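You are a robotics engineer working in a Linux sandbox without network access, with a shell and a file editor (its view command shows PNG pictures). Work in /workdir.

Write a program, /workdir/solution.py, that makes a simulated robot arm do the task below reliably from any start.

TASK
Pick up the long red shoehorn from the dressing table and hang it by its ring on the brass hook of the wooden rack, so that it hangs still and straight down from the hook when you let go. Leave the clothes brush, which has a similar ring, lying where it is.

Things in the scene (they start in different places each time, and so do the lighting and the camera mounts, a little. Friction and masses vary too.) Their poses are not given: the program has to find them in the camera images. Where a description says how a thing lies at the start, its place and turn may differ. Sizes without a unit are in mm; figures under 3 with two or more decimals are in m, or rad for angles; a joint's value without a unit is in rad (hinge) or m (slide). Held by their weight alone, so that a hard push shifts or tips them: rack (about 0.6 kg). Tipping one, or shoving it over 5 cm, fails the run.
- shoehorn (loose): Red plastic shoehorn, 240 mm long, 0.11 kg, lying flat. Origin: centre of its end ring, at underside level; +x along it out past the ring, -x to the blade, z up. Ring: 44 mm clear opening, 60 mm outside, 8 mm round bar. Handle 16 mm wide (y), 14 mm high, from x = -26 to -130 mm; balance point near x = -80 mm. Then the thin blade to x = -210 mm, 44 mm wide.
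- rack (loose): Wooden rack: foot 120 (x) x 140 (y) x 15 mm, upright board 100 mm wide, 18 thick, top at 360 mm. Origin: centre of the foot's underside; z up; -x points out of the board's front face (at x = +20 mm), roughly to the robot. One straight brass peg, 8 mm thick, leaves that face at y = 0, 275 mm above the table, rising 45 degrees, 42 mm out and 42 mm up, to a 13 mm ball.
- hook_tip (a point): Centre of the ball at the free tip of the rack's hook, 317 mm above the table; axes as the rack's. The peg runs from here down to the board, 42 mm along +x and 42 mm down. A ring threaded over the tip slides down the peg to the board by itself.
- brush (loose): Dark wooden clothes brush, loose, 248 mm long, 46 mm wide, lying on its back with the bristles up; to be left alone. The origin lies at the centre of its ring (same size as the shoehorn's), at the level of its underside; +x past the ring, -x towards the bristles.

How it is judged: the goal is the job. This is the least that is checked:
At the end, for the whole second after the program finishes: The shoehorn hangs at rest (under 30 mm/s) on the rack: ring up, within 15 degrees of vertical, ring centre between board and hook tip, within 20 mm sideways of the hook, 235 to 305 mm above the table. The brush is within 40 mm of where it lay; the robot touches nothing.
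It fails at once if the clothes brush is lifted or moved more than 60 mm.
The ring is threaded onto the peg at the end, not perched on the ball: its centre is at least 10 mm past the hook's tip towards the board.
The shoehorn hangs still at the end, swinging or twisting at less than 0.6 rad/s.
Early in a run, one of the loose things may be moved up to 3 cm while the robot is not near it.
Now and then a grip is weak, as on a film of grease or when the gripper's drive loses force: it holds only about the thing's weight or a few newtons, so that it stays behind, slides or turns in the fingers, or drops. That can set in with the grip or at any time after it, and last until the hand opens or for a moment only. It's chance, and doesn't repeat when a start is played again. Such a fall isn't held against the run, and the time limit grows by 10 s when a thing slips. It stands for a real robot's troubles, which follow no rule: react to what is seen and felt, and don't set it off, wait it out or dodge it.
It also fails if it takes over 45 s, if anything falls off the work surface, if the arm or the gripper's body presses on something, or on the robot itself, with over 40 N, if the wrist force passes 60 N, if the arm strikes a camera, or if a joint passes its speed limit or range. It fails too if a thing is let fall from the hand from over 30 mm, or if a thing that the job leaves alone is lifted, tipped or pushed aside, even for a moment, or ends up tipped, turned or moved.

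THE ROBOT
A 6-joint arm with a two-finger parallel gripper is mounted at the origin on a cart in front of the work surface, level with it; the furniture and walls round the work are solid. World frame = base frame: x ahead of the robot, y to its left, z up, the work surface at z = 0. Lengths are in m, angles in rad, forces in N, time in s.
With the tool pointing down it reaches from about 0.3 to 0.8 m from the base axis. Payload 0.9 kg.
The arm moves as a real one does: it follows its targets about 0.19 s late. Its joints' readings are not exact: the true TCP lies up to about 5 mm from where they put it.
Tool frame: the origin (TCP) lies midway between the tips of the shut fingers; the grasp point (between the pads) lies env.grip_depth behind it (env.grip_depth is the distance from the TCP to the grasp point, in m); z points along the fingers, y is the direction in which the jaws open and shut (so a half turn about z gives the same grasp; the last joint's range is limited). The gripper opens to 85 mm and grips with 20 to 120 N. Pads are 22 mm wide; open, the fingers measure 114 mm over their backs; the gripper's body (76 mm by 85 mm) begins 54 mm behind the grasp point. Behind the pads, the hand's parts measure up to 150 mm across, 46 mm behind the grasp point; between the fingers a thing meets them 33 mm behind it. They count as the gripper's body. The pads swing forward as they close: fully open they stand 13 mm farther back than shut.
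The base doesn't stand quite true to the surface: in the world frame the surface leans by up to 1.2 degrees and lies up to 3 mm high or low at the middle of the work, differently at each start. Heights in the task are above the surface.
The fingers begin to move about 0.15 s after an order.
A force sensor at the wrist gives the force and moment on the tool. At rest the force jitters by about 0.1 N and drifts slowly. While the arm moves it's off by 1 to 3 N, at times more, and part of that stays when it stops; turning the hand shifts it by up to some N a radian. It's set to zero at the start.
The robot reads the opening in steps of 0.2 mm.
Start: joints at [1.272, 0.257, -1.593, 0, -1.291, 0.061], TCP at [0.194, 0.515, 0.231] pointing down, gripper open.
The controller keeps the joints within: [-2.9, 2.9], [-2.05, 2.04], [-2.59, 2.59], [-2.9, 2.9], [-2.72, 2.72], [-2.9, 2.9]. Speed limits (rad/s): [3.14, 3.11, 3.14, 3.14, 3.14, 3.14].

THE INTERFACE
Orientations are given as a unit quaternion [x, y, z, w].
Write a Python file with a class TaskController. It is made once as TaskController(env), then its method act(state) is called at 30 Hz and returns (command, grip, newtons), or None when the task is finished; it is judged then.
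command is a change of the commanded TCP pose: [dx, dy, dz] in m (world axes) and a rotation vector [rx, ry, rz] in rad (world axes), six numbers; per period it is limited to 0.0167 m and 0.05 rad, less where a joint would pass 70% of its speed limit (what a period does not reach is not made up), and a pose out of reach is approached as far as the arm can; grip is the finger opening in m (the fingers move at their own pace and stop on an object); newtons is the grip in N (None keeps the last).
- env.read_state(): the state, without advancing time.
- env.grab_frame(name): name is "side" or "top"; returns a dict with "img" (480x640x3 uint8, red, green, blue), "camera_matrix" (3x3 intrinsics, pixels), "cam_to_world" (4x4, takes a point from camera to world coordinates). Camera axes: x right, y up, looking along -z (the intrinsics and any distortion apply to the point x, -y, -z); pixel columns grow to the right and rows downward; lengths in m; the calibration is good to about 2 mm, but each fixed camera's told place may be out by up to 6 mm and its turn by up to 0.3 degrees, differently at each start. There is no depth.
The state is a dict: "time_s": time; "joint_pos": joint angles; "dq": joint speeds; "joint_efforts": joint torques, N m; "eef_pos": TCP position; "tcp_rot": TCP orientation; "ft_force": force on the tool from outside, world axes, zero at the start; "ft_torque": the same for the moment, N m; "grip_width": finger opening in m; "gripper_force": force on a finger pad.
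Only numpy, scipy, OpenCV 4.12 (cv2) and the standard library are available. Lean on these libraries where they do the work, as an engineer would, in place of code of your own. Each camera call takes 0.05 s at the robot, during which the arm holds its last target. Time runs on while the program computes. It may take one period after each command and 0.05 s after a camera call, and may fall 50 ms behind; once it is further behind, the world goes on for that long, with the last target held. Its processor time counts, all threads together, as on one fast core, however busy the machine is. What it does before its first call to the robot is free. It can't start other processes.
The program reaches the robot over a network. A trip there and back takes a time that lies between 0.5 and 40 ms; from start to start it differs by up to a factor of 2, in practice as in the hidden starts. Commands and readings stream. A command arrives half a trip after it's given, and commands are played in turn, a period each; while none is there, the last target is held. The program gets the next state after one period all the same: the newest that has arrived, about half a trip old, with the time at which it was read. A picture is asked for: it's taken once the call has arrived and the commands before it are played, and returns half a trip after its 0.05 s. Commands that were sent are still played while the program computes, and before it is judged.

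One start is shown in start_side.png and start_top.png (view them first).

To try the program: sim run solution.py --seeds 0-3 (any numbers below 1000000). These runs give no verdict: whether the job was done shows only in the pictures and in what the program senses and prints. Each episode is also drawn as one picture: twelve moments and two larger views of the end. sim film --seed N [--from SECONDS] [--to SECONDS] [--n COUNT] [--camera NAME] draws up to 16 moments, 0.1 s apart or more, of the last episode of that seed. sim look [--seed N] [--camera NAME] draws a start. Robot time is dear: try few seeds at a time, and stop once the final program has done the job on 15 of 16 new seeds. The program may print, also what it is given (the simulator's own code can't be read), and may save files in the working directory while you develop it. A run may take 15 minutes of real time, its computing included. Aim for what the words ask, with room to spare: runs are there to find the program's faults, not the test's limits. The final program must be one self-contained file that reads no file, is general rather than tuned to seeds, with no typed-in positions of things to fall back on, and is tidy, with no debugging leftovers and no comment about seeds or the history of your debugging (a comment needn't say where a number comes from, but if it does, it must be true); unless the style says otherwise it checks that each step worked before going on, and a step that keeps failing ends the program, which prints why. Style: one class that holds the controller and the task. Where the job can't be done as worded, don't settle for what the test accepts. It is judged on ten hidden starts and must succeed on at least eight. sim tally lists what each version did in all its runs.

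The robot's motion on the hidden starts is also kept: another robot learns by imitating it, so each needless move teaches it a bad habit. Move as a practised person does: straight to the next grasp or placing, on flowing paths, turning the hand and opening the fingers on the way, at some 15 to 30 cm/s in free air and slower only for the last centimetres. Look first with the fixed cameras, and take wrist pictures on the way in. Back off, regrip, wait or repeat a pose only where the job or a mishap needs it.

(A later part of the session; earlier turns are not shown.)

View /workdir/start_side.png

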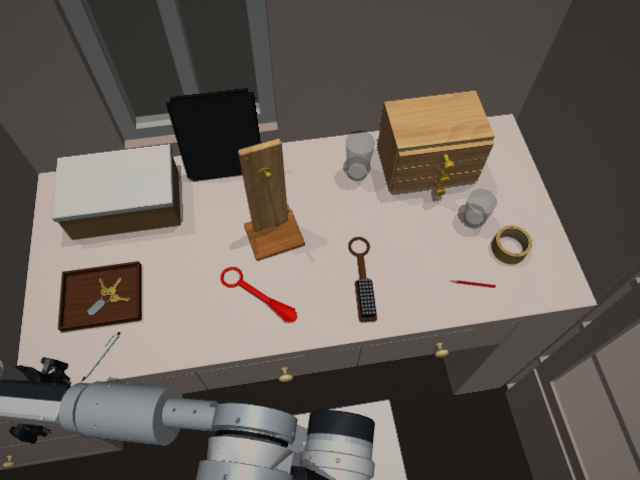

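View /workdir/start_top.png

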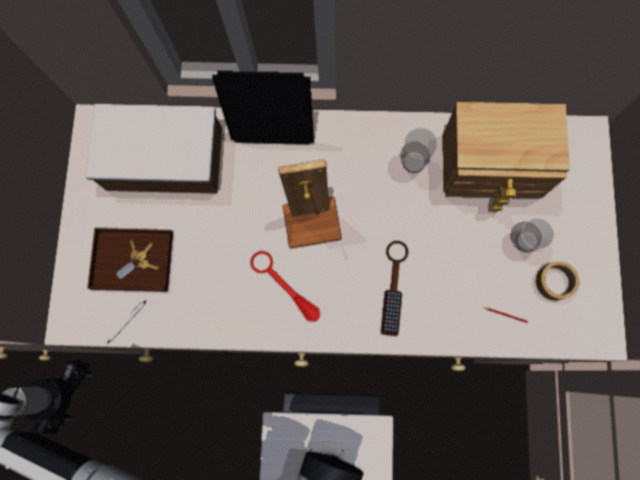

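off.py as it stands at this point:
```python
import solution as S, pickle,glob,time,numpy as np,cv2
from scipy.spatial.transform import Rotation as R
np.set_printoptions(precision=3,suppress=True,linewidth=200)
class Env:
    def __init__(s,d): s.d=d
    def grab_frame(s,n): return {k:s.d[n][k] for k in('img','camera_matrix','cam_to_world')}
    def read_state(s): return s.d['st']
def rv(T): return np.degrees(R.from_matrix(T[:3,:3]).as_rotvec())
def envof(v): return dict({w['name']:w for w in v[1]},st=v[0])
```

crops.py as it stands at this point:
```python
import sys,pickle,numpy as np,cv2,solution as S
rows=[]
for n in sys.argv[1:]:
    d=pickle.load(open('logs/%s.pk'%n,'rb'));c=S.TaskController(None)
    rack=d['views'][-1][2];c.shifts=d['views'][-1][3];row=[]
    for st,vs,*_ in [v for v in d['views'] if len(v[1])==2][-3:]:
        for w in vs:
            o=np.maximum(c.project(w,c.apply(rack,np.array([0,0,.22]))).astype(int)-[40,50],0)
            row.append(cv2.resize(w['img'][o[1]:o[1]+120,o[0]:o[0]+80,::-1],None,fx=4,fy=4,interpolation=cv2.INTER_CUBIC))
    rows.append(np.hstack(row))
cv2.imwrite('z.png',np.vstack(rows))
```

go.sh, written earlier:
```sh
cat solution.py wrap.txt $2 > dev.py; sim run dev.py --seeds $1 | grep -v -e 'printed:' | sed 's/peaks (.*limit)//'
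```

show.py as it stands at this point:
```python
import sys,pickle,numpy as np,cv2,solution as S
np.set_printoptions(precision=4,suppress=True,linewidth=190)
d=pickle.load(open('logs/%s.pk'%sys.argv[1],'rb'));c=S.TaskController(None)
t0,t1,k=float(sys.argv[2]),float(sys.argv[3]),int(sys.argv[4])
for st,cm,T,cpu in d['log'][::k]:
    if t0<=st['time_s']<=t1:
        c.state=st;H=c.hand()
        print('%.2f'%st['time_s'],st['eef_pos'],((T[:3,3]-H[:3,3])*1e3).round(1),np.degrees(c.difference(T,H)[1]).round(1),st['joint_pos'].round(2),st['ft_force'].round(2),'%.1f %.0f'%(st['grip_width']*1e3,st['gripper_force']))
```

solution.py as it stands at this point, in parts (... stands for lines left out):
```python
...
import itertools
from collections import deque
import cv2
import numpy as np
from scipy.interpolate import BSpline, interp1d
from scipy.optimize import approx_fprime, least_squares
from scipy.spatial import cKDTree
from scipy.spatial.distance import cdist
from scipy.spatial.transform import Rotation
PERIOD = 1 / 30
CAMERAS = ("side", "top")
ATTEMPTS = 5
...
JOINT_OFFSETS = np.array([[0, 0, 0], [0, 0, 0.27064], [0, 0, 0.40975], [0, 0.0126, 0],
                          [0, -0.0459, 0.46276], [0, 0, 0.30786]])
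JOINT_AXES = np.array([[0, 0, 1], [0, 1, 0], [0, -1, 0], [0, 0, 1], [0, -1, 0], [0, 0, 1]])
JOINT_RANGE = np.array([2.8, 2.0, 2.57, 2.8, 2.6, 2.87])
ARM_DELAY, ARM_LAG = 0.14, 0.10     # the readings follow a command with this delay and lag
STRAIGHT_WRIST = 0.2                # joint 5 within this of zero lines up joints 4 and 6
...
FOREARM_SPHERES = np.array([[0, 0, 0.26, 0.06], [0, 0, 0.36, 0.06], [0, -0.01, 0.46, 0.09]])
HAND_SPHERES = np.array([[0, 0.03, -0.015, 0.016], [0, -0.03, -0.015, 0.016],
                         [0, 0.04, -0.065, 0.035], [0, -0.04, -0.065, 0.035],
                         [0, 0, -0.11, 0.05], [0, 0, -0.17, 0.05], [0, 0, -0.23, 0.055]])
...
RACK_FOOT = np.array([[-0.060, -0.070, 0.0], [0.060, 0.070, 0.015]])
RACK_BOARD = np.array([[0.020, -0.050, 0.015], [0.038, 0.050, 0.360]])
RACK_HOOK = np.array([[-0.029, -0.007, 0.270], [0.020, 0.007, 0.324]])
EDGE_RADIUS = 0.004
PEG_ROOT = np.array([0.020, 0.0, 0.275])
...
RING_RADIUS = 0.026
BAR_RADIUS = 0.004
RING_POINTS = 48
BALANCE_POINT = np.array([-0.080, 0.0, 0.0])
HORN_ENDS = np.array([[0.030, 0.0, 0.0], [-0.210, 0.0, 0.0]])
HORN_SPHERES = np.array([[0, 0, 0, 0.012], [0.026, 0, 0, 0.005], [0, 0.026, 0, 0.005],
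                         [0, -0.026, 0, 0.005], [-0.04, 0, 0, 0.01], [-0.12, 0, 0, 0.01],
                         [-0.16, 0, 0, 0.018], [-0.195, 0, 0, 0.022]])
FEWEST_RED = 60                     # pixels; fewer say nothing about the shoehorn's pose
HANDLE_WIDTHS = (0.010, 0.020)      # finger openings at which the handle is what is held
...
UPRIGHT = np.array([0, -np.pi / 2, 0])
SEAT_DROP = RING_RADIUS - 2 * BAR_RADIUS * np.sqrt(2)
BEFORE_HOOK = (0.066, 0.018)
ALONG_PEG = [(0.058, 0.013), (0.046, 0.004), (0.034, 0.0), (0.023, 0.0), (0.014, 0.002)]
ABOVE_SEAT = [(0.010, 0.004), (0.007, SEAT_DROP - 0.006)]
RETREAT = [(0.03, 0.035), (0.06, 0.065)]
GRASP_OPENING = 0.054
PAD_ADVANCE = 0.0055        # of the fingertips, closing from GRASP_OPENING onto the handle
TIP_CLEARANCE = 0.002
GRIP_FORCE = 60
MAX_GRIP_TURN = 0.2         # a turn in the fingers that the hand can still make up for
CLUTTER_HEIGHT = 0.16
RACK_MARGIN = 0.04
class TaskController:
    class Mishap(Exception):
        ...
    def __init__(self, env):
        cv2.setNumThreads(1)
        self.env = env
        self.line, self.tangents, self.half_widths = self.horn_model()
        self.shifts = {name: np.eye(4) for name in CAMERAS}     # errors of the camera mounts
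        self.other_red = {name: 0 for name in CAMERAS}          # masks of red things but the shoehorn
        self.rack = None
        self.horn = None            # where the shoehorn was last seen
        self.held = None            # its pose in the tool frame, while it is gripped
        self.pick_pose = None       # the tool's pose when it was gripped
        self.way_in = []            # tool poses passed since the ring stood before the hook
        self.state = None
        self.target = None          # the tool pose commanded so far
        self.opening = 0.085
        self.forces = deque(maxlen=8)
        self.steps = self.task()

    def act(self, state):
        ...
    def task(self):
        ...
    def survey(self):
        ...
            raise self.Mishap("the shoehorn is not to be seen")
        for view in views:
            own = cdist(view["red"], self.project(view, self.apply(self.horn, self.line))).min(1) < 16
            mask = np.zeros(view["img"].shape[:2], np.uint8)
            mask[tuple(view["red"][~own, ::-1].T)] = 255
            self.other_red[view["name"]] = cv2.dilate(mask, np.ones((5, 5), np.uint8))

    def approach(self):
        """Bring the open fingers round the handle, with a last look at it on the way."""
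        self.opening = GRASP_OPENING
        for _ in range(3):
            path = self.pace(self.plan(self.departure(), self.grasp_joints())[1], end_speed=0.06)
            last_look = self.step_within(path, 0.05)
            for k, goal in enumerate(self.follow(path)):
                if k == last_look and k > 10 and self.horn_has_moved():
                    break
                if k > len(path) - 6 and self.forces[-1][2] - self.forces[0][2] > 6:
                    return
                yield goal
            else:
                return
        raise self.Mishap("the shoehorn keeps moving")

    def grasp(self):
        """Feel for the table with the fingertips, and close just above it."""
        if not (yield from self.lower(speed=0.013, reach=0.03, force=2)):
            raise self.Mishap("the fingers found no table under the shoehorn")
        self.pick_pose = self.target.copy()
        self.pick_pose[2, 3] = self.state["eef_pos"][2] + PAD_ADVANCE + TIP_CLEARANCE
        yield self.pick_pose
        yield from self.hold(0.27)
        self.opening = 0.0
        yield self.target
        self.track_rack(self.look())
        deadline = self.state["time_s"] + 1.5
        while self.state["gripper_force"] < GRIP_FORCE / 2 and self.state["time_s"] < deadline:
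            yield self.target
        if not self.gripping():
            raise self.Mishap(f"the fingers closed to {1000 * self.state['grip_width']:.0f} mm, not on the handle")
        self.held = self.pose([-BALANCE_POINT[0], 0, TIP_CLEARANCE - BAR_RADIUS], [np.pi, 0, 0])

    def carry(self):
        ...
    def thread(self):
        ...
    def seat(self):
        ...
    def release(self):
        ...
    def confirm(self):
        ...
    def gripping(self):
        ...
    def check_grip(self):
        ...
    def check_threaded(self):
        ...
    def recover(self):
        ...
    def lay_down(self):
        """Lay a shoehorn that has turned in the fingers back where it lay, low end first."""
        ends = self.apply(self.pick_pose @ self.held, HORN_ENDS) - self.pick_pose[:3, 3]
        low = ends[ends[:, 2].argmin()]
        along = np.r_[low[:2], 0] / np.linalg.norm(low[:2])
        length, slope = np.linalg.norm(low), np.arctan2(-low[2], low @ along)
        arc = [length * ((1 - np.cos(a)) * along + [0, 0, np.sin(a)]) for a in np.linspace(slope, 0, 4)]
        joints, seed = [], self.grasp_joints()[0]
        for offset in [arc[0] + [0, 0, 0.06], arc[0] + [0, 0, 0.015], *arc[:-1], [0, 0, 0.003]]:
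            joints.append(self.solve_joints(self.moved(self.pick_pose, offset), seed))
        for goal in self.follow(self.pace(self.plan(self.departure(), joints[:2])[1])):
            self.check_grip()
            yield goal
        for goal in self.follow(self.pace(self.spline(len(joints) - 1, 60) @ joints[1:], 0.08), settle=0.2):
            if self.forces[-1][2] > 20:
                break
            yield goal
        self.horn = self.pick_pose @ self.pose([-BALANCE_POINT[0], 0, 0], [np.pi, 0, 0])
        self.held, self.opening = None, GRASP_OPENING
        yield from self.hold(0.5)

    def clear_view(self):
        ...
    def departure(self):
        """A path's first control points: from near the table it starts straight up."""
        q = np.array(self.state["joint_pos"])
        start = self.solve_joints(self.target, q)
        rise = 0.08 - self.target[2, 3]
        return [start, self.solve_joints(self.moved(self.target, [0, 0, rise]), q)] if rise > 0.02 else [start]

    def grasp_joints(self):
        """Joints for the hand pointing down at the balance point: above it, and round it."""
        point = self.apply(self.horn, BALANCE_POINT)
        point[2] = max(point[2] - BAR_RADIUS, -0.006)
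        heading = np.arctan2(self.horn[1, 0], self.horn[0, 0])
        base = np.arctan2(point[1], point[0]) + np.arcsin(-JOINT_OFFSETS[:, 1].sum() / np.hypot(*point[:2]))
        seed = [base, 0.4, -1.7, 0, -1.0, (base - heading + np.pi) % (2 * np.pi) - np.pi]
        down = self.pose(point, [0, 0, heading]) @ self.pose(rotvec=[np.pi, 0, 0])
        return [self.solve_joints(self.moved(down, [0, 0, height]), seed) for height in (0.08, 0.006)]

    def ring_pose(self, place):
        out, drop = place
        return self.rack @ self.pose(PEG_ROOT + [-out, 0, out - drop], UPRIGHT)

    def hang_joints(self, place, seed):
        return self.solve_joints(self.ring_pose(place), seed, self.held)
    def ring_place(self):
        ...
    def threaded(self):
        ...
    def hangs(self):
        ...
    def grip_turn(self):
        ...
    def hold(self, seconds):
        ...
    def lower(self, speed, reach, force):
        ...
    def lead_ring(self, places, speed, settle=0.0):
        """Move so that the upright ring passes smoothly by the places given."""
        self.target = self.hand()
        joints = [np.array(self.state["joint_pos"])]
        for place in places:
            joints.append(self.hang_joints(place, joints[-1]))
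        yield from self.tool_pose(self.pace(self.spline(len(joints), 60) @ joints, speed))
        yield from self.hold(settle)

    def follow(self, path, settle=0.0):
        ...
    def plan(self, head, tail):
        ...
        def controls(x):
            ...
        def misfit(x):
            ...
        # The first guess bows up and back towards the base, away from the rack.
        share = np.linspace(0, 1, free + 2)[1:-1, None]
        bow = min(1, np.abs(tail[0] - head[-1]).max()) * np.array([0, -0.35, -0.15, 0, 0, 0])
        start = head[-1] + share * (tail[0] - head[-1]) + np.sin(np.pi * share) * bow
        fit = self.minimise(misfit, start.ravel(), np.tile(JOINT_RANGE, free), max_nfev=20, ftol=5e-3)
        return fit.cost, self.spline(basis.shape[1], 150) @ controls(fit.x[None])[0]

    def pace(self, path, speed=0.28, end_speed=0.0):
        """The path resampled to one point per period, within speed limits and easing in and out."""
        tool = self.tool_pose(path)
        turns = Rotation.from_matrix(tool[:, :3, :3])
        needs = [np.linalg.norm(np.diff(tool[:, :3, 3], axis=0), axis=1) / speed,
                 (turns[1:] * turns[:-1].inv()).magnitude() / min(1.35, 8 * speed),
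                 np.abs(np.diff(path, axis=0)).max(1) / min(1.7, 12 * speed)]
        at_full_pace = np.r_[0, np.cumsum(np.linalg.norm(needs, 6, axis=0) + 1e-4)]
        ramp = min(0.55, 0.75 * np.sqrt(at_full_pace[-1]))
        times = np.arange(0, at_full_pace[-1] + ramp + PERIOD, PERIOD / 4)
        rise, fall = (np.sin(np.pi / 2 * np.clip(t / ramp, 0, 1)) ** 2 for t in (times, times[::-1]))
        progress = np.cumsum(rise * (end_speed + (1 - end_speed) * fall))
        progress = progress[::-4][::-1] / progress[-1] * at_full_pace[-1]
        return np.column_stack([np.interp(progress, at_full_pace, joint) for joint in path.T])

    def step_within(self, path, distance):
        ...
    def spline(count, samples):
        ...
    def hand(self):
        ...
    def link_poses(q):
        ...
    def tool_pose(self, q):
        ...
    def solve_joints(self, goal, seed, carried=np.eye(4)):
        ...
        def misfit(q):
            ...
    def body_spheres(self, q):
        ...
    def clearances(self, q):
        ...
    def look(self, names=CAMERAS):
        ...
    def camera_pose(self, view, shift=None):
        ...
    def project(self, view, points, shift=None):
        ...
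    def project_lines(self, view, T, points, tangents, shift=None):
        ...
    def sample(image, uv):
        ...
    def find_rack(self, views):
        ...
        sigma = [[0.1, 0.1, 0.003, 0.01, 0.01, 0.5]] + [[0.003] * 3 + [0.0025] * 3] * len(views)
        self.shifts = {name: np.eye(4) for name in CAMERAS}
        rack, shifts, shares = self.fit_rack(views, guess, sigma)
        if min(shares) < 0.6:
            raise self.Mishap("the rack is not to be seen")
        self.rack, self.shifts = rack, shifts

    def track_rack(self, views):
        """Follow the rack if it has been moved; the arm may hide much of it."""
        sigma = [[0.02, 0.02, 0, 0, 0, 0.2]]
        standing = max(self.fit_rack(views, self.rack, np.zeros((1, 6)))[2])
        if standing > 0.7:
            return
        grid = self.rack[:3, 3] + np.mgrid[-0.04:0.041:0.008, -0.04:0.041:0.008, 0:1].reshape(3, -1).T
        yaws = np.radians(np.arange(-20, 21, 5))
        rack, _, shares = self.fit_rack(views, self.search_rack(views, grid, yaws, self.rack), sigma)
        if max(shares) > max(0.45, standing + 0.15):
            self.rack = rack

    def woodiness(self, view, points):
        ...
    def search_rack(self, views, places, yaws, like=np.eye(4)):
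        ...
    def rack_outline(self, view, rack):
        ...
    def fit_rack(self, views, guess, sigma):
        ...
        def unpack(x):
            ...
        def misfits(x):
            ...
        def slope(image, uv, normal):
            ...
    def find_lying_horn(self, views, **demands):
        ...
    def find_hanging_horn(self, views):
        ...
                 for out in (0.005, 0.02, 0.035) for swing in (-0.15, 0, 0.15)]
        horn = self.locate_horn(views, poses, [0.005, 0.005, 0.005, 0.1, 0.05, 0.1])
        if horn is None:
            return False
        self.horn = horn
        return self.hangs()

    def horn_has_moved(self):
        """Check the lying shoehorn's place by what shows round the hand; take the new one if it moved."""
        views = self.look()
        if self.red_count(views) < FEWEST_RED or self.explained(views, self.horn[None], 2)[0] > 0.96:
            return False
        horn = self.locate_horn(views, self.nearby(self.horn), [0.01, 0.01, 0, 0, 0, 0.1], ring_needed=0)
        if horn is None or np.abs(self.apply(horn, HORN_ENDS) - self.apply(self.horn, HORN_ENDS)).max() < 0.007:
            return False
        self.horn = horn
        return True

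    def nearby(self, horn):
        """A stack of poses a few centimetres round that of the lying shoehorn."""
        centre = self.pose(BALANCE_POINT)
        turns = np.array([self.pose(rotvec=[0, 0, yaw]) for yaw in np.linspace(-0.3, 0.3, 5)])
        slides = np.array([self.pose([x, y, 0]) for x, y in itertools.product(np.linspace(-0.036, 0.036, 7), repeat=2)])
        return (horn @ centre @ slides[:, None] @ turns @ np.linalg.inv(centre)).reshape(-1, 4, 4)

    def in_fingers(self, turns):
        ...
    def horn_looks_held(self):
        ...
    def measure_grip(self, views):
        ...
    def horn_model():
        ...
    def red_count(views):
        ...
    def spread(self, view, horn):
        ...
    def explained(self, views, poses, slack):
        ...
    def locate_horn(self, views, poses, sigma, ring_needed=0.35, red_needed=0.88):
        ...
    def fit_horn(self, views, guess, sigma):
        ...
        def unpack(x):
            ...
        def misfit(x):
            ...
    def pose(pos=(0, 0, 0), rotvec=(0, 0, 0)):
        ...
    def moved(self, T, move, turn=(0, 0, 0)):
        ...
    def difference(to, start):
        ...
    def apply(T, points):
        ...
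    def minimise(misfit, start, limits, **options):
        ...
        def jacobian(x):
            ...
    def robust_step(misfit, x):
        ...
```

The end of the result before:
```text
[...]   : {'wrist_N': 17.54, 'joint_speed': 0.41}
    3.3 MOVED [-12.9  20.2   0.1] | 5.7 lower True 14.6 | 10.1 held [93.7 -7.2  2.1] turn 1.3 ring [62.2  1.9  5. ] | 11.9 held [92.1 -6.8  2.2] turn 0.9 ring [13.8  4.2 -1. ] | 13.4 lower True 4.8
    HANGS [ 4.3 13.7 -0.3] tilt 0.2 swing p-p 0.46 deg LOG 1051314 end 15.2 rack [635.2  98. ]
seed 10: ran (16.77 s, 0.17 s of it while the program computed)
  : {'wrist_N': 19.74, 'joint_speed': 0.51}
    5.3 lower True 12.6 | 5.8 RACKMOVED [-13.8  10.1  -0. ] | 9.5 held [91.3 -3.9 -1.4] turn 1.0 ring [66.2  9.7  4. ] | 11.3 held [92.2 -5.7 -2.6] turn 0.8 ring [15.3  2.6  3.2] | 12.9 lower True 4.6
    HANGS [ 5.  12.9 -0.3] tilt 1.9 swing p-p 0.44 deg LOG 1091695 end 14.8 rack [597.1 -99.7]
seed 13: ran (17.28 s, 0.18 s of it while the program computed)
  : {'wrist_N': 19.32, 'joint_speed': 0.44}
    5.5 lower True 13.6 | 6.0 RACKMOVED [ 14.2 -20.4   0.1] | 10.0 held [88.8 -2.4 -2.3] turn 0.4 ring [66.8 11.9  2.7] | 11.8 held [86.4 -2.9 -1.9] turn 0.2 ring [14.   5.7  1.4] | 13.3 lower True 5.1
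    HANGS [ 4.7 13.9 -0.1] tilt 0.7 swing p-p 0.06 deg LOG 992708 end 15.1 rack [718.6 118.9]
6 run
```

```bash
cd /workdir; cat > plot.py <<'E'
from off import *
import sys
rows=[]
for n in sys.argv[1:]:
    L=pickle.load(open('logs/%s.pk'%n,'rb'))['log'];t=np.array([l[0]['time_s'] for l in L]);p=np.array([l[0]['eef_pos'] for l in L]);F=np.array([l[0]['ft_force'] for l in L]);w=np.array([l[0]['grip_width'] for l in L])
    v=np.r_[0,np.linalg.norm(np.diff(p,axis=0),axis=1)/np.maximum(np.diff(t),1e-3)]
    im=np.full((260,1700,3),255,np.uint8);k=1700/max(17,t[-1])
    for y in (0,.1,.2,.3): cv2.line(im,(0,int(240-y*700)),(1700,int(240-y*700)),(220,220,220))
    for s in range(int(t[-1])+1): cv2.putText(im,str(s),(int(s*k),257),0,.4,(0,0,0))
    for y,col in((v,(255,0,0)),(p[:,2],(0,160,0)),(np.linalg.norm(F,axis=1)/100,(0,0,255)),(w,(0,160,255))):
        cv2.polylines(im,[np.c_[t*k,240-y*700].astype(np.int32)],False,col,1,cv2.LINE_AA)
    cv2.putText(im,n+' blue speed, green z, red |F|/100, orange opening',(900,15),0,.5,(0,0,0));rows.append(im)
cv2.imwrite('z.png',np.vstack(rows))
E
python3 plot.py 1018601 1193410 1196893 1051314 1091695 992708
```

View /workdir/z.png

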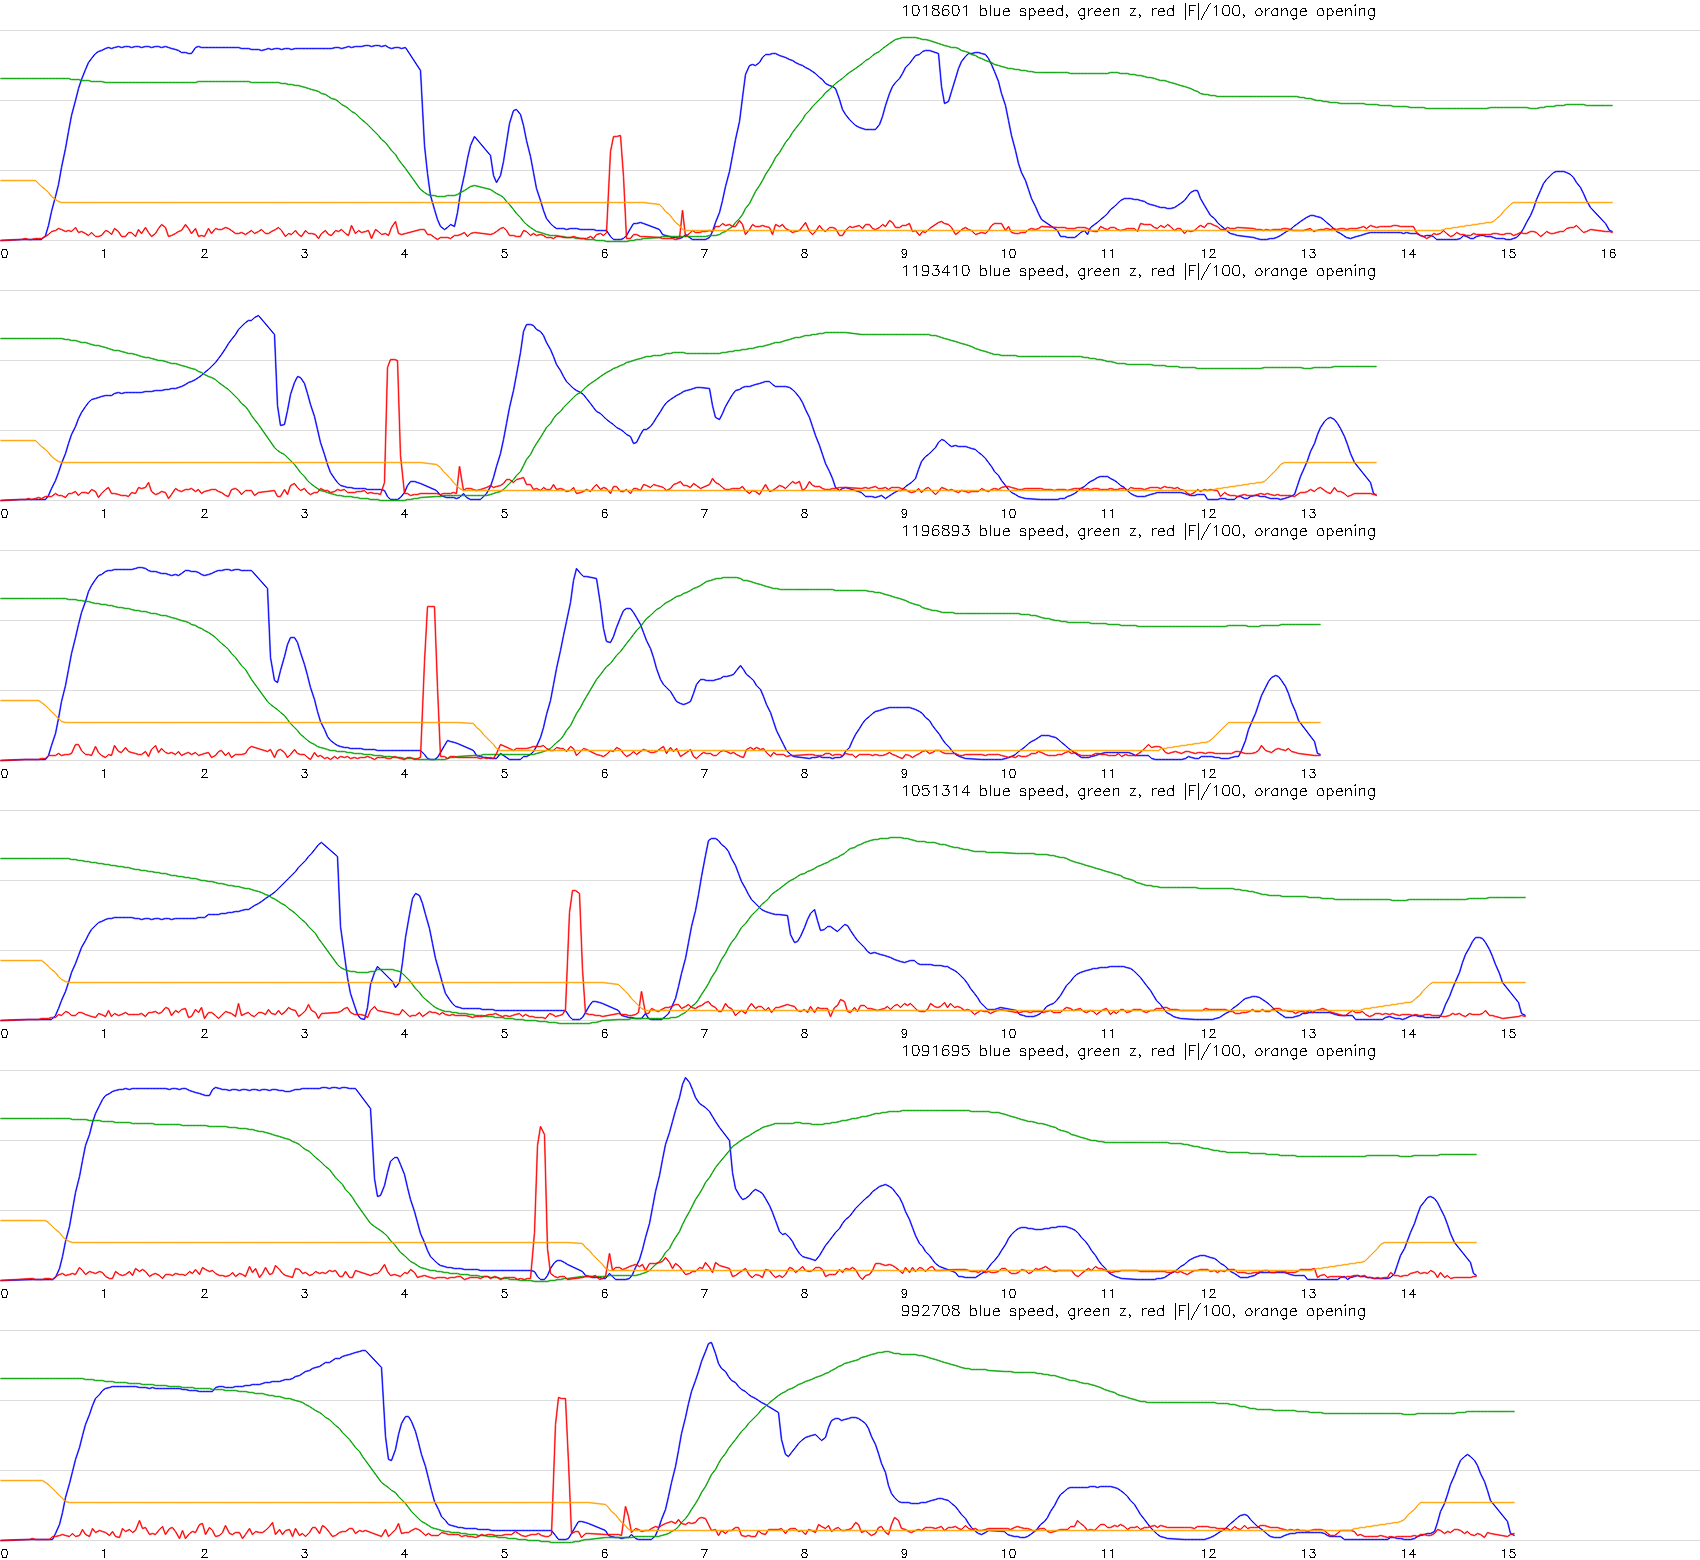

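```bash
cd /workdir; python3 - <<'E'
s=open('solution.py').read()
def rep(a,b):
    global s
    assert s.count(a)==1,(s.count(a),a); s=s.replace(a,b)
def cut(a,b,new=''):
    global s
    i=s.index(a);j=s.index(b,i);s=s[:i]+new+s[j:]
cut("    def approach(self)","    def grasp(self)",'''    def approach(self):
        """Bring the open fingers round the handle, with a last look at it on the way down."""
        self.opening = GRASP_OPENING
        path = self.pace(self.plan(self.departure(), self.grasp_joints([0.09, 0.005]))[1])
        path = path[:self.step_within(path, 0.055) + 1]
        yield from self.follow(path)
        self.track_lying_horn(self.look())
        descent = [path[-1], *self.grasp_joints([0.05, 0.03, 0.005], path[-1])]
        for goal in self.tool_pose(self.pace(self.spline(4, 40) @ descent, 0.12, first=0.8, last=0.1)):
            if self.forces[-1][2] - self.forces[0][2] > 6:
                return
            yield goal

''')
cut("    def grasp_joints(self)","    def ring_pose",'''    def grasp_joints(self, heights, seed=None):
        """Joints for the hand pointing down at the balance point, at some heights above the table."""
        point = self.apply(self.horn, BALANCE_POINT)
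        point[2] = max(point[2] - BAR_RADIUS, -0.006)
        heading = np.arctan2(self.horn[1, 0], self.horn[0, 0])
        if seed is None:
            base = np.arctan2(point[1], point[0]) - np.arcsin(JOINT_OFFSETS[:, 1].sum() / np.hypot(*point[:2]))
            seed = [base, 0.4, -1.7, 0, -1.0, (base - heading + np.pi) % (2 * np.pi) - np.pi]
        down = self.pose(point, [0, 0, heading]) @ self.pose(rotvec=[np.pi, 0, 0])
        return [self.solve_joints(self.moved(down, [0, 0, height]), seed) for height in heights]

''')
rep("joints, seed = [], self.grasp_joints()[0]","joints = []")
rep("self.solve_joints(self.moved(self.pick_pose, offset), seed)","self.solve_joints(self.moved(self.pick_pose, offset), self.pick_joints)")
rep("""        self.pick_pose = None       # the tool's pose when it was gripped
""","""        self.pick_pose = None       # the tool's pose when it was gripped
        self.pick_joints = None
""")
rep("        self.pick_pose = self.target.copy()\n","        self.pick_pose, self.pick_joints = self.target.copy(), self.state[\"joint_pos\"]\n")
cut("    def horn_has_moved","    def nearby",'''    def track_lying_horn(self, views):
        """Follow the lying shoehorn if it has been moved, by what shows of it round the hand."""
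        if self.red_count(views) < FEWEST_RED or self.explained(views, self.horn[None], 2)[0] > 0.96:
            return
        horn = self.locate_horn(views, self.nearby(self.horn), [0.01, 0.01, 0, 0, 0, 0.1], ring_needed=0)
        if horn is not None:
            self.horn = horn

''')
rep('''speed=0.28, end_speed=0.0):
        """The path resampled to one point per period, within speed limits and easing in and out."""''','''speed=0.28, first=0.0, last=0.0):
        """The path resampled to one point per period, within speed limits and easing in and out.

        `first` and `last` are the shares of full pace at its two ends.
        """''')
rep("""        times = np.arange(0, at_full_pace[-1] + ramp + PERIOD, PERIOD / 4)""","""        times = np.arange(0, at_full_pace[-1] + ramp * (1 - (first + last) / 2) + PERIOD, PERIOD / 4)""")
rep("rise * (end_speed + (1 - end_speed) * fall)","(first + (1 - first) * rise) * (last + (1 - last) * fall)")
open('solution.py','w').write(s)
w=open('wrap.txt').read()
i=w.index("    def horn_has_moved");j=w.index("    def track_rack")
w=w[:i]+'''    def track_lying_horn(s,v):
        a=s.horn; super().track_lying_horn(v)
        if a is not s.horn: s.say('MOVED',_mm(s.horn[:3,3]-a[:3,3]))
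'''+w[j:]
open('wrap.txt','w').write(w)
E
mk(){ cat > $1 <<E

_B2=TaskController
class TaskController(_B2):
    _t0=None; _once=False
    def $2(s):
        if s._t0 is None: s._t0=s.state['time_s']
        yield from super().$2()
    def grasp_joints(s,*a):
        h=s.horn
        if s._t0 is None: s.horn=h@s.pose([$6,0,0])
        r=super().grasp_joints(*a); s.horn=h; return r
    def act(s,st):
        c=super().act(st)
        if c is not None and s._t0 is not None and $3<st['time_s']-s._t0<$3+$4: c=(c[0],$5,c[2])
        return c
E
}
mk f_drop.txt carry 1.1 0.3 0.03 0
mk f_slide.txt carry 2.3 0.25 0.0165 0
mk f_turn.txt carry 0.7 0.1 0.0155 0.022
mk f_thread.txt thread 0.2 0.25 0.0165 0
for f in "30,31 f_drop.txt" "32 f_slide.txt" "33,34 f_turn.txt" "35 f_thread.txt"; do echo "== $f"; sh go.sh $f; done
```

```text
== 30,31 f_drop.txt
seed 30: ran (22.67 s, 0.15 s of it while the program computed)
  : {'wrist_N': 12.59, 'joint_speed': 0.43}
    7.0 s: the shoehorn slipped out of the fingers
    4.8 lower True 10.4 | 5.3 RACKMOVED [-19.5  20.   -0.1] | 10.5 lower True 10.0 | 15.2 held [85.6 -1.3 -2.4] turn 0.9 ring [66.9 15.9  0.5] | 17.0 held [85.8 -0.5 -3. ] turn 0.5 ring [15.4  4.2 -0.6] | 18.7 lower True 5.4
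    HANGS [ 3.8 13.4 -0.5] tilt 0.7 swing p-p 0.12 deg LOG 1600916 end 20.6 rack [555.3 -13.1]
seed 31: ran (23.26 s, 0.31 s of it while the program computed)
  : {'wrist_N': 23.19, 'joint_speed': 0.49}
    7.6 s: the shoehorn slipped out of the fingers
    5.5 lower True 11.9 | 5.9 RACKMOVED [10.2 15.7  0. ] | 11.4 lower True 12.5 | 15.8 held [77.9  2.2  2. ] turn 0.5 ring [62.6 20.   0.3] | 17.8 held [76.6  0.2  1.7] turn 0.0 ring [14.8  5.   2.7] | 19.3 lower True 4.2
    HANGS [ 4.1 13.4 -0.2] tilt -0.0 swing p-p 0.13 deg LOG 1749336 end 21.2 rack [593.5 -41.2]
seed 30 drawn, picture: /workdir/pics/film_45_30.png
seed 31 drawn, picture: /workdir/pics/film_45_31.png
2 run
== 32 f_slide.txt
seed 32: ran (16.73 s, 0.17 s of it while the program computed)
  : {'wrist_N': 20.1, 'joint_speed': 0.48}
    2.2 MOVED [ -8.1 -27.    0.2] | 4.2 lower True 11.5 | 8.3 held [ 45.5 -10.2   2.3] turn 1.5 ring [62.3 48.6 11. ] | 9.6 held [ 43.6 -10.3   3.7] turn 1.6 ring [64.4 19.7  0.3] | 11.3 held [ 44.7 -10.    2.8] turn 2.0 ring [15.1  1.3 -0.3] | 12.9 lower True 4.1
    HANGS [ 4.4 13.3  0.1] tilt 0.7 swing p-p 0.21 deg LOG 1178867 end 14.7 rack [541.3 118. ]
seed 32 drawn, picture: /workdir/pics/film_46_32.png
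1 run
== 33,34 f_turn.txt
seed 33: ran (17.74 s, 0.09 s of it while the program computed)
  : {'wrist_N': 13.83, 'joint_speed': 0.5}
    4.1 MOVED [ 7.7 14.3  0.1] | 6.3 lower True 14.9 | 10.6 held [68.3 -0.6 -2. ] turn 0.4 ring [65.9 31.7 -1.5] | 12.4 held [68.1 -1.2 -2.6] turn 0.2 ring [14.7  3.3  2.1] | 13.9 lower True 4.4
    HANGS [ 4.4 12.9 -0.1] tilt 1.4 swing p-p 0.39 deg LOG 932536 end 15.7 rack [673.3  58.8]
seed 34: ran (16.96 s, 0.11 s of it while the program computed)
  : {'wrist_N': 15.93, 'joint_speed': 0.45}
    2.8 MOVED [-12.5  13.5  -0. ] | 5.0 lower True 14.6 | 9.8 held [61.2  1.1 -5.4] turn 1.8 ring [69.8 42.4 -1.3] | 11.6 held [60.4  1.2 -6.4] turn 1.7 ring [15.   4.7 -0.9] | 13.1 lower True 3.6
    HANGS [ 5.  12.5 -0.3] tilt 0.6 swing p-p 0.19 deg LOG 1035449 end 14.9 rack [672.5   8.8]
seed 33 drawn, picture: /workdir/pics/film_48_33.png
seed 34 drawn, picture: /workdir/pics/film_48_34.png
2 run
== 35 f_thread.txt
seed 35: ran (25.88 s, 0.07 s of it while the program computed)
  : {'wrist_N': 19.3, 'joint_speed': 0.47}
    9.9 s: the shoehorn slipped out of the fingers
    5.1 lower True 10.2 | 5.6 RACKMOVED [-16.9  20.4   0. ] | 9.3 held [83.9 -2.4  0.1] turn 0.8 ring [64.2 13.8  2.2] | 15.4 lower True 16.3 | 19.3 held [77.9 -3.4 -3.6] turn 5.1 ring [68.2 27.2  4.8] | 21.1 held [76.7 -2.5 -3.9] turn 5.4 ring [14.9  4.5 -1.9] | 22.0 lower True -1.9
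    HANGS [-1.8  6.1  0.2] tilt 0.2 swing p-p 0.11 deg LOG 1190898 end 23.9 rack [685.4  96.6]
seed 35 drawn, picture: /workdir/pics/film_49_35.png
1 run
```

```bash
cd /workdir; sim film --seed 35 --from 9.3 --to 23.9 --n 16 --camera top; python3 crops.py 1190898 1178867; python3 show.py 1190898 20.9 23.4 2 | cut -c1-170
```

View /workdir/z.png

```text
picture: /workdir/pics/part_1_35.png
20.91 [0.7022 0.0951 0.2064] [0.9 1.1 0.3] [-0.2 -0.   0.1] [ 0.15  0.6  -2.17 -0.07  1.28  0.05] [-0.43 -0.02 -1.82] 14.8 60
20.98 [0.7025 0.0951 0.2063] [0.6 1.  0.4] [-0.2 -0.   0.1] [ 0.15  0.6  -2.17 -0.07  1.29  0.05] [-0.46  0.02 -1.91] 14.8 60
21.17 [0.7027 0.0952 0.2063] [-0. -0.  0.] [ 0. -0.  0.] [ 0.15  0.6  -2.17 -0.07  1.29  0.05] [-0.56 -0.02 -1.67] 14.8 60
21.23 [0.7027 0.0952 0.2062] [0.1 0.1 0. ] [-0. -0.  0.] [ 0.15  0.6  -2.17 -0.07  1.29  0.05] [-0.69 -0.11 -1.79] 14.8 60
21.30 [0.7027 0.0952 0.2061] [ 0.4  0.3 -0.2] [-0. -0.  0.] [ 0.15  0.6  -2.17 -0.07  1.29  0.05] [-0.66 -0.05 -1.81] 14.8 60
21.37 [0.7028 0.0952 0.206 ] [ 1.   0.6 -0.8] [-0.  -0.1  0. ] [ 0.15  0.6  -2.17 -0.07  1.29  0.05] [-0.47 -0.14 -1.85] 14.8 60
21.43 [0.7029 0.0953 0.2059] [ 1.8  1.1 -1.7] [-0.  -0.1  0.1] [ 0.15  0.6  -2.17 -0.07  1.29  0.05] [-0.55 -0.14 -1.62] 14.8 60
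21.50 [0.7033 0.0955 0.2057] [ 2.6  1.5 -3. ] [-0.1 -0.1  0.1] [ 0.15  0.6  -2.17 -0.07  1.29  0.05] [-0.69  0.01 -1.53] 14.8 60
21.57 [0.7039 0.0958 0.2051] [ 3.2  1.8 -4.3] [-0.1 -0.1  0.1] [ 0.15  0.6  -2.16 -0.07  1.29  0.05] [-0.82 -0.12 -1.27] 14.8 60
21.63 [0.7048 0.0963 0.2042] [ 3.4  1.8 -5.4] [-0.1 -0.1  0.1] [ 0.15  0.61 -2.16 -0.07  1.29  0.05] [-2.43 -0.93  0.05] 14.8 61
21.70 [0.7059 0.0968 0.2031] [ 3.2  1.7 -6. ] [-0.1 -0.   0.1] [ 0.15  0.61 -2.16 -0.07  1.29  0.05] [-1.83 -0.44 -0.58] 14.8 61
21.77 [0.707  0.0973 0.2012] [ 2.7  1.3 -5.5] [-0. -0.  0.] [ 0.15  0.62 -2.15 -0.07  1.29  0.05] [-2.11 -0.5  -0.11] 14.8 61
21.83 [0.7079 0.0978 0.1994] [ 2.1  0.9 -4.6] [-0.  0.  0.] [ 0.15  0.63 -2.15 -0.07  1.3   0.05] [-3.59 -0.83  3.35] 14.8 62
21.90 [0.709  0.0981 0.1991] [ 1.2  0.7 -4.7] [-0.1  0.2  0. ] [ 0.16  0.63 -2.15 -0.07  1.3   0.05] [-3.4  -1.14  4.35] 14.8 62
21.97 [0.7096 0.0984 0.1972] [ 0.6  0.4 -2.9] [-0.   0.1  0. ] [ 0.16  0.64 -2.14 -0.07  1.3   0.04] [-3.58 -1.1   3.37] 14.8 62
22.03 [0.7099 0.0986 0.1962] [0.3 0.2 0.1] [-0.   0.1  0. ] [ 0.16  0.64 -2.14 -0.07  1.3   0.04] [-4.6  -1.43  5.77] 14.8 63
22.10 [0.7102 0.0987 0.196 ] [-0.   0.1  0.2] [-0.   0.2  0. ] [ 0.16  0.64 -2.14 -0.07  1.31  0.04] [-4.88 -1.3   6.5 ] 14.8 64
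22.17 [0.7103 0.0987 0.1961] [-0.1  0.1  0.2] [-0.   0.2  0. ] [ 0.16  0.64 -2.14 -0.07  1.31  0.04] [-3.31 -1.25  4.27] 14.8 63
22.23 [0.7103 0.0987 0.1961] [-0.1  0.   0.2] [-0.   0.2  0. ] [ 0.16  0.64 -2.14 -0.07  1.31  0.04] [-1.38 -0.62  3.61] 15.3 37
22.30 [0.7104 0.0987 0.1952] [-0.2  0.   1.1] [-0.  0.  0.] [ 0.16  0.64 -2.14 -0.07  1.3   0.04] [-1.24  0.03 -0.32] 16.9 0
22.37 [0.7104 0.0988 0.1947] [-0.2 -0.   1.5] [ 0. -0.  0.] [ 0.16  0.64 -2.14 -0.07  1.3   0.04] [-0.95 -0.2  -0.59] 18.5 0
22.43 [0.7104 0.0989 0.1945] [-0.2 -0.1  1.8] [ 0.  -0.1 -0. ] [ 0.16  0.64 -2.14 -0.07  1.3   0.04] [-1.14 -0.14 -0.77] 19.9 0
22.50 [0.7104 0.099  0.1944] [-0.2 -0.2  1.9] [ 0.  -0.1 -0. ] [ 0.16  0.64 -2.14 -0.07  1.3   0.04] [-0.76 -0.03 -0.74] 21.3 0
22.57 [0.7104 0.099  0.1943] [-0.2 -0.2  2. ] [ 0.  -0.1 -0. ] [ 0.16  0.64 -2.14 -0.07  1.3   0.04] [-0.55 -0.23 -0.67] 22.7 0
22.63 [0.7104 0.099  0.1942] [-0.2 -0.2  2.1] [ 0.  -0.1 -0. ] [ 0.16  0.64 -2.14 -0.07  1.3   0.04] [-0.54 -0.1  -0.79] 24.1 0
22.70 [0.7105 0.099  0.1945] [-0.3 -0.2  1.8] [ 0.  -0.1 -0. ] [ 0.16  0.64 -2.14 -0.07  1.3   0.04] [-0.5  -0.03 -0.92] 25.5 0
22.77 [0.7105 0.099  0.1951] [-0. -0.  0.] [ 0. -0. -0.] [ 0.16  0.64 -2.14 -0.07  1.3   0.04] [-0.64 -0.29 -0.75] 30.8 0
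22.83 [0.7106 0.099  0.1956] [-0.3 -0.1 -0.5] [-0.  0.  0.] [ 0.16  0.64 -2.14 -0.07  1.3   0.04] [-0.67  0.06 -0.68] 40.5 0
22.90 [0.7106 0.099  0.1959] [-1.6 -0.4 -1.1] [-0.   0.1 -0. ] [ 0.16  0.64 -2.14 -0.07  1.3   0.04] [-0.78 -0.08 -0.85] 50.5 0
22.97 [0.7106 0.099  0.1962] [-4.7 -1.1 -1.9] [-0.   0.1 -0. ] [ 0.16  0.64 -2.14 -0.07  1.3   0.04] [-0.66 -0.19 -1.04] 54.0 0
23.03 [0.7103 0.0989 0.1961] [-9.4 -2.3 -2.6] [-0.  0. -0.] [ 0.16  0.64 -2.14 -0.07  1.3   0.04] [-0.25 -0.22 -0.87] 54.0 0
23.10 [0.7087 0.0987 0.195 ] [-14.7  -3.6  -2.4] [ 0.  -0.1 -0. ] [ 0.16  0.64 -2.15 -0.07  1.3   0.04] [-0.61 -0.12 -1.01] 54.0 0
23.17 [0.7055 0.0982 0.1945] [-19.7  -5.1  -2.7] [-0.  -0.1 -0. ] [ 0.16  0.64 -2.15 -0.07  1.31  0.04] [-0.48 -0.17 -0.69] 54.0 0
23.23 [0.7006 0.0975 0.1939] [-23.3  -6.4  -2.6] [-0.  -0.1 -0. ] [ 0.16  0.63 -2.17 -0.07  1.32  0.04] [-0.46 -0.03 -1.72] 54.0 0
23.30 [0.6941 0.0963 0.1931] [-24.3  -6.9  -2. ] [-0.  -0.1 -0. ] [ 0.16  0.63 -2.18 -0.07  1.33  0.04] [-0.65  0.26 -1.08] 54.0 0
23.37 [0.6867 0.0945 0.1925] [-22.4  -6.4  -1.4] [-0.  -0.1 -0. ] [ 0.15  0.62 -2.2  -0.07  1.34  0.04] [-0.34 -0.05 -0.8 ] 54.0 0
```

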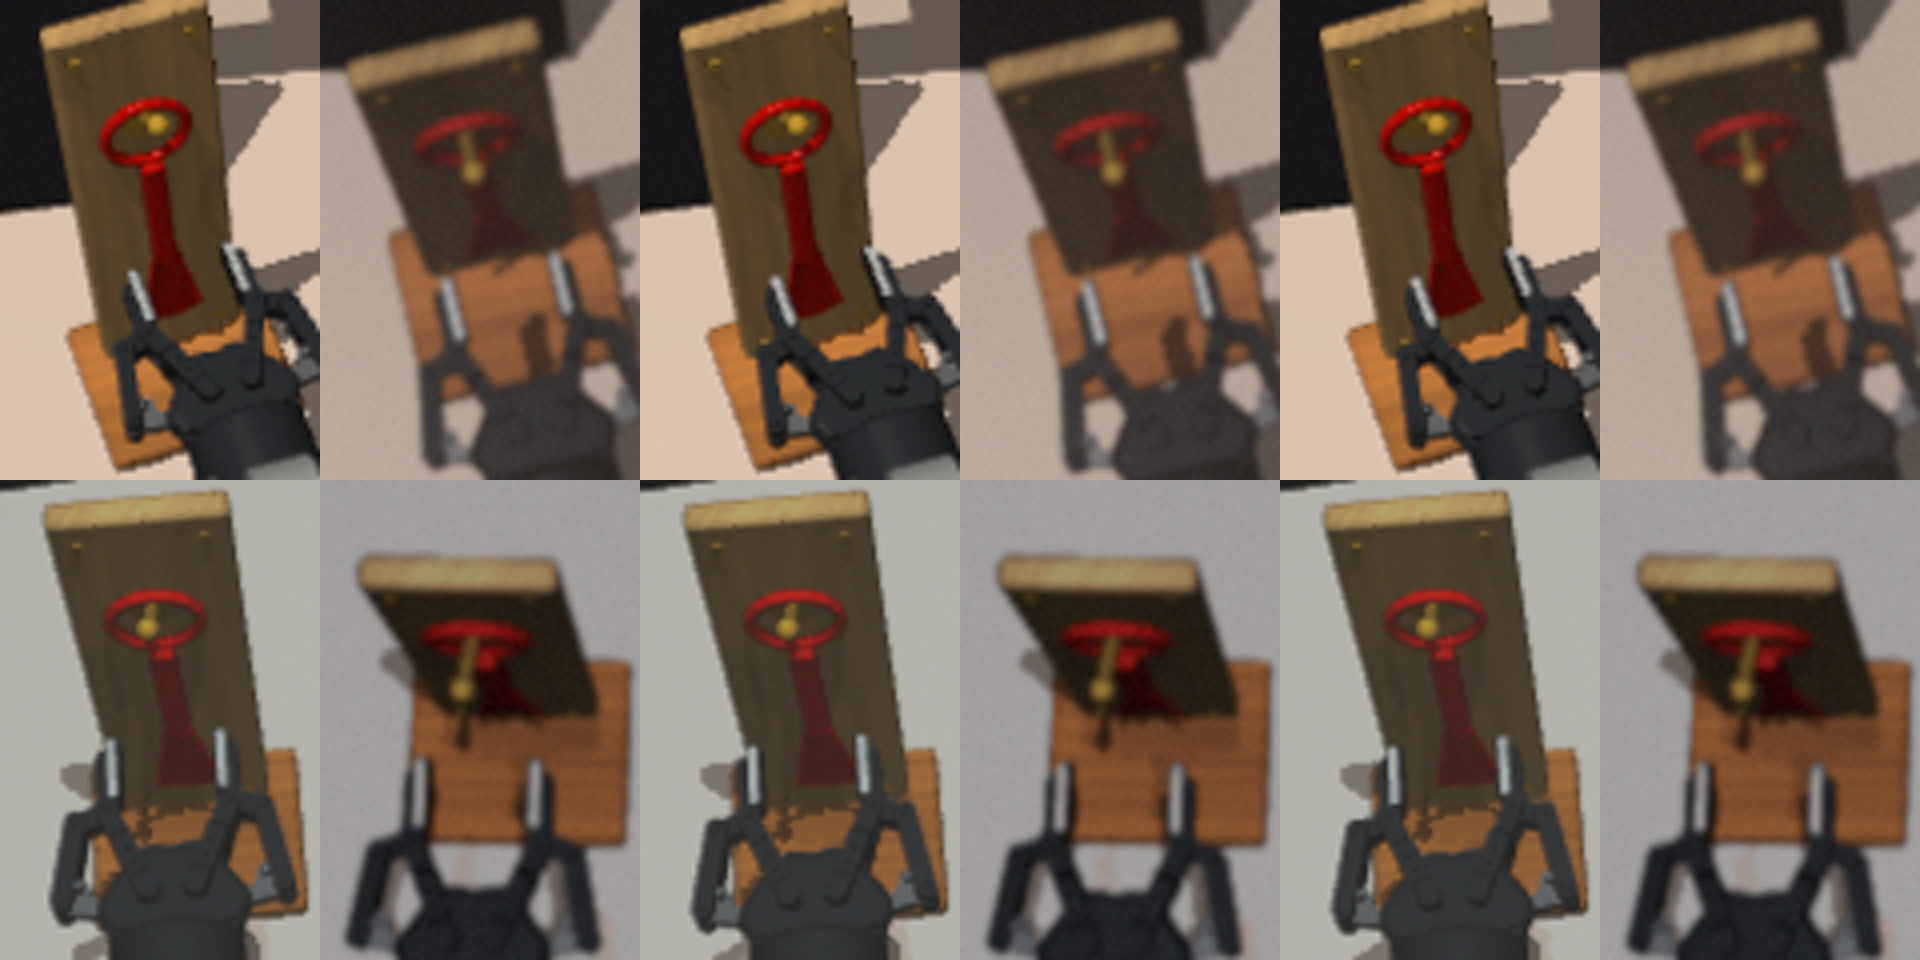

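```bash
cd /workdir; python3 - <<'E'
s=open('solution.py').read()
def rep(a,b):
    global s
    assert s.count(a)==1,(s.count(a),a); s=s.replace(a,b)
rep("""        for place in places:
            joints.append(self.hang_joints(place, joints[-1]))
""","""        # The fingertips may stand out behind the ring, and must stay off the board.
        nearest = 0.003 + 0.011 * self.grip_turn() - np.linalg.inv(self.held)[2, 3]
        for out, drop in places:
            joints.append(self.hang_joints((max(out, nearest), drop), joints[-1]))
""")
open('solution.py','w').write(s)
E
sed -i 's/0.7<st\[.time_s.\]-s._t0<0.7+0.1: c=(c\[0\],0.0155/0.7<st["time_s"]-s._t0<0.7+0.075: c=(c[0],0.0163/' f_turn.txt; grep 0.0163 f_turn.txt
cat > f_stall.txt <<'E'

_B2=TaskController
class TaskController(_B2):
    _done=False
    def carry(s):
        for k,g in enumerate(super().carry()):
            if k==12 and not s._done: s._done=True; s.target=s.moved(s.target,[0,0,0],[0.03,0,0.03])
            yield g
E
for f in "33,34,36 f_turn.txt" "37,38 f_stall.txt" "35 f_thread.txt"; do echo "== $f"; sh go.sh $f; done
```

```text
        if c is not None and s._t0 is not None and 0.7<st["time_s"]-s._t0<0.7+0.075: c=(c[0],0.0163,c[2])
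== 33,34,36 f_turn.txt
seed 33: ran (17.83 s, 0.15 s of it while the program computed)
  : {'wrist_N': 13.83, 'joint_speed': 0.5}
    4.1 MOVED [ 7.7 14.3  0.1] | 6.3 lower True 14.9 | 10.6 held [68.3 -0.3 -8.3] turn 7.6 ring [72.3 38.  -1.7] | 12.4 held [67.3 -1.6 -9.1] turn 10.0 ring [15.1  4.2  2.7] | 13.9 lower True 4.8
    HANGS [ 4.2 13.5 -0.3] tilt 1.1 swing p-p 0.55 deg LOG 932536 end 15.8 rack [673.3  58.8]
seed 34: ran (21.9 s, 0.2 s of it while the program computed)
  : {'wrist_N': 15.92, 'joint_speed': 0.45}
    6.8 s: the shoehorn slipped out of the fingers
    2.8 MOVED [-12.3  13.5  -0. ] | 5.0 lower True 14.6 | 10.3 lower True 12.7 | 14.8 held [83.9  0.5 -5.1] turn 0.4 ring [69.5 19.5 -1. ] | 16.6 held [82.1  1.4 -4.8] turn 0.2 ring [13.7  4.5 -2. ] | 17.9 lower True 3.9
    HANGS [ 4.5 12.7 -0.4] tilt 0.5 swing p-p 0.20 deg LOG 1035449 end 19.8 rack [672.5   8.8]
seed 36: ran (22.4 s, 0.17 s of it while the program computed)
  : {'wrist_N': 15.28, 'joint_speed': 0.47}
    7.8 s: the shoehorn slipped out of the fingers
    6.0 lower True 7.8 | 6.4 RACKMOVED [-15.9  19.5  -0. ] | 10.8 lower True 7.2 | 15.2 held [83.   0.4 -3.3] turn 0.8 ring [67.8 19.2 -3.6] | 16.9 held [82.8 -0.5 -3.9] turn 0.2 ring [14.6  3.   2.8] | 18.5 lower True 4.7
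    HANGS [ 4.4 12.8  0.2] tilt 0.0 swing p-p 0.14 deg LOG 997894 end 20.3 rack [625.5  78.4]
seed 33 drawn, picture: /workdir/pics/film_52_33.png
seed 34 drawn, picture: /workdir/pics/film_52_34.png
seed 36 drawn, picture: /workdir/pics/film_52_36.png
3 run
== 37,38 f_stall.txt
seed 37: ran (18.12 s, 0.15 s of it while the program computed)
  : {'wrist_N': 16.68, 'joint_speed': 0.65}
    6.0 lower True 11.1 | 6.4 RACKMOVED [-13.   -9.4   0. ] | 10.7 held [81.3  0.9  8.5] turn 0.9 ring [56.7 10.2  1.6] | 12.6 held [79.4 -2.5  8. ] turn 1.3 ring [14.9  5.7  4.1] | 14.3 lower True 5.7
    HANGS [ 4.5 13.3  0. ] tilt 0.6 swing p-p 0.13 deg LOG 1150573 end 16.1 rack [581.2 -23.8]
seed 38: ran (17.92 s, 0.25 s of it while the program computed)
  : {'wrist_N': 15.23, 'joint_speed': 0.64}
    7.4 s: the arm left its path
    4.9 lower True 13.0 | 8.1 held [79.2 -3.8 -2.5] turn 0.2 ring [ 87.2 166.2  12.5] | 10.8 held [86.  -1.3  1.2] turn 0.2 ring [61.4  4.2 -2.9] | 12.5 held [88.4 -2.7  0.9] turn 0.1 ring [13.5 -1.3  2.1] | 14.0 lower True 3.1
    HANGS [ 3.5 11.5  0. ] tilt 0.4 swing p-p 0.07 deg LOG 1604876 end 15.8 rack [ 622.9 -118.6]
seed 37 drawn, picture: /workdir/pics/film_54_37.png
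seed 38 drawn, picture: /workdir/pics/film_54_38.png
2 run
== 35 f_thread.txt
seed 35: stopped at 21.96 s: the arm or the gripper's body pressed on something with over 40 N (arm wrist1 on rack_c1) (21.96 s, 0.31 s of it while the program computed)
  : {'wrist_N': 19.32, 'joint_speed': 0.46}
    9.9 s: the shoehorn slipped out of the fingers
    13.8 s: the shoehorn neither lies flat in view nor hangs on the peg
    16.1 s: the shoehorn neither lies flat in view nor hangs on the peg
seed 35 drawn, picture: /workdir/pics/film_55_35.png
1 run
```

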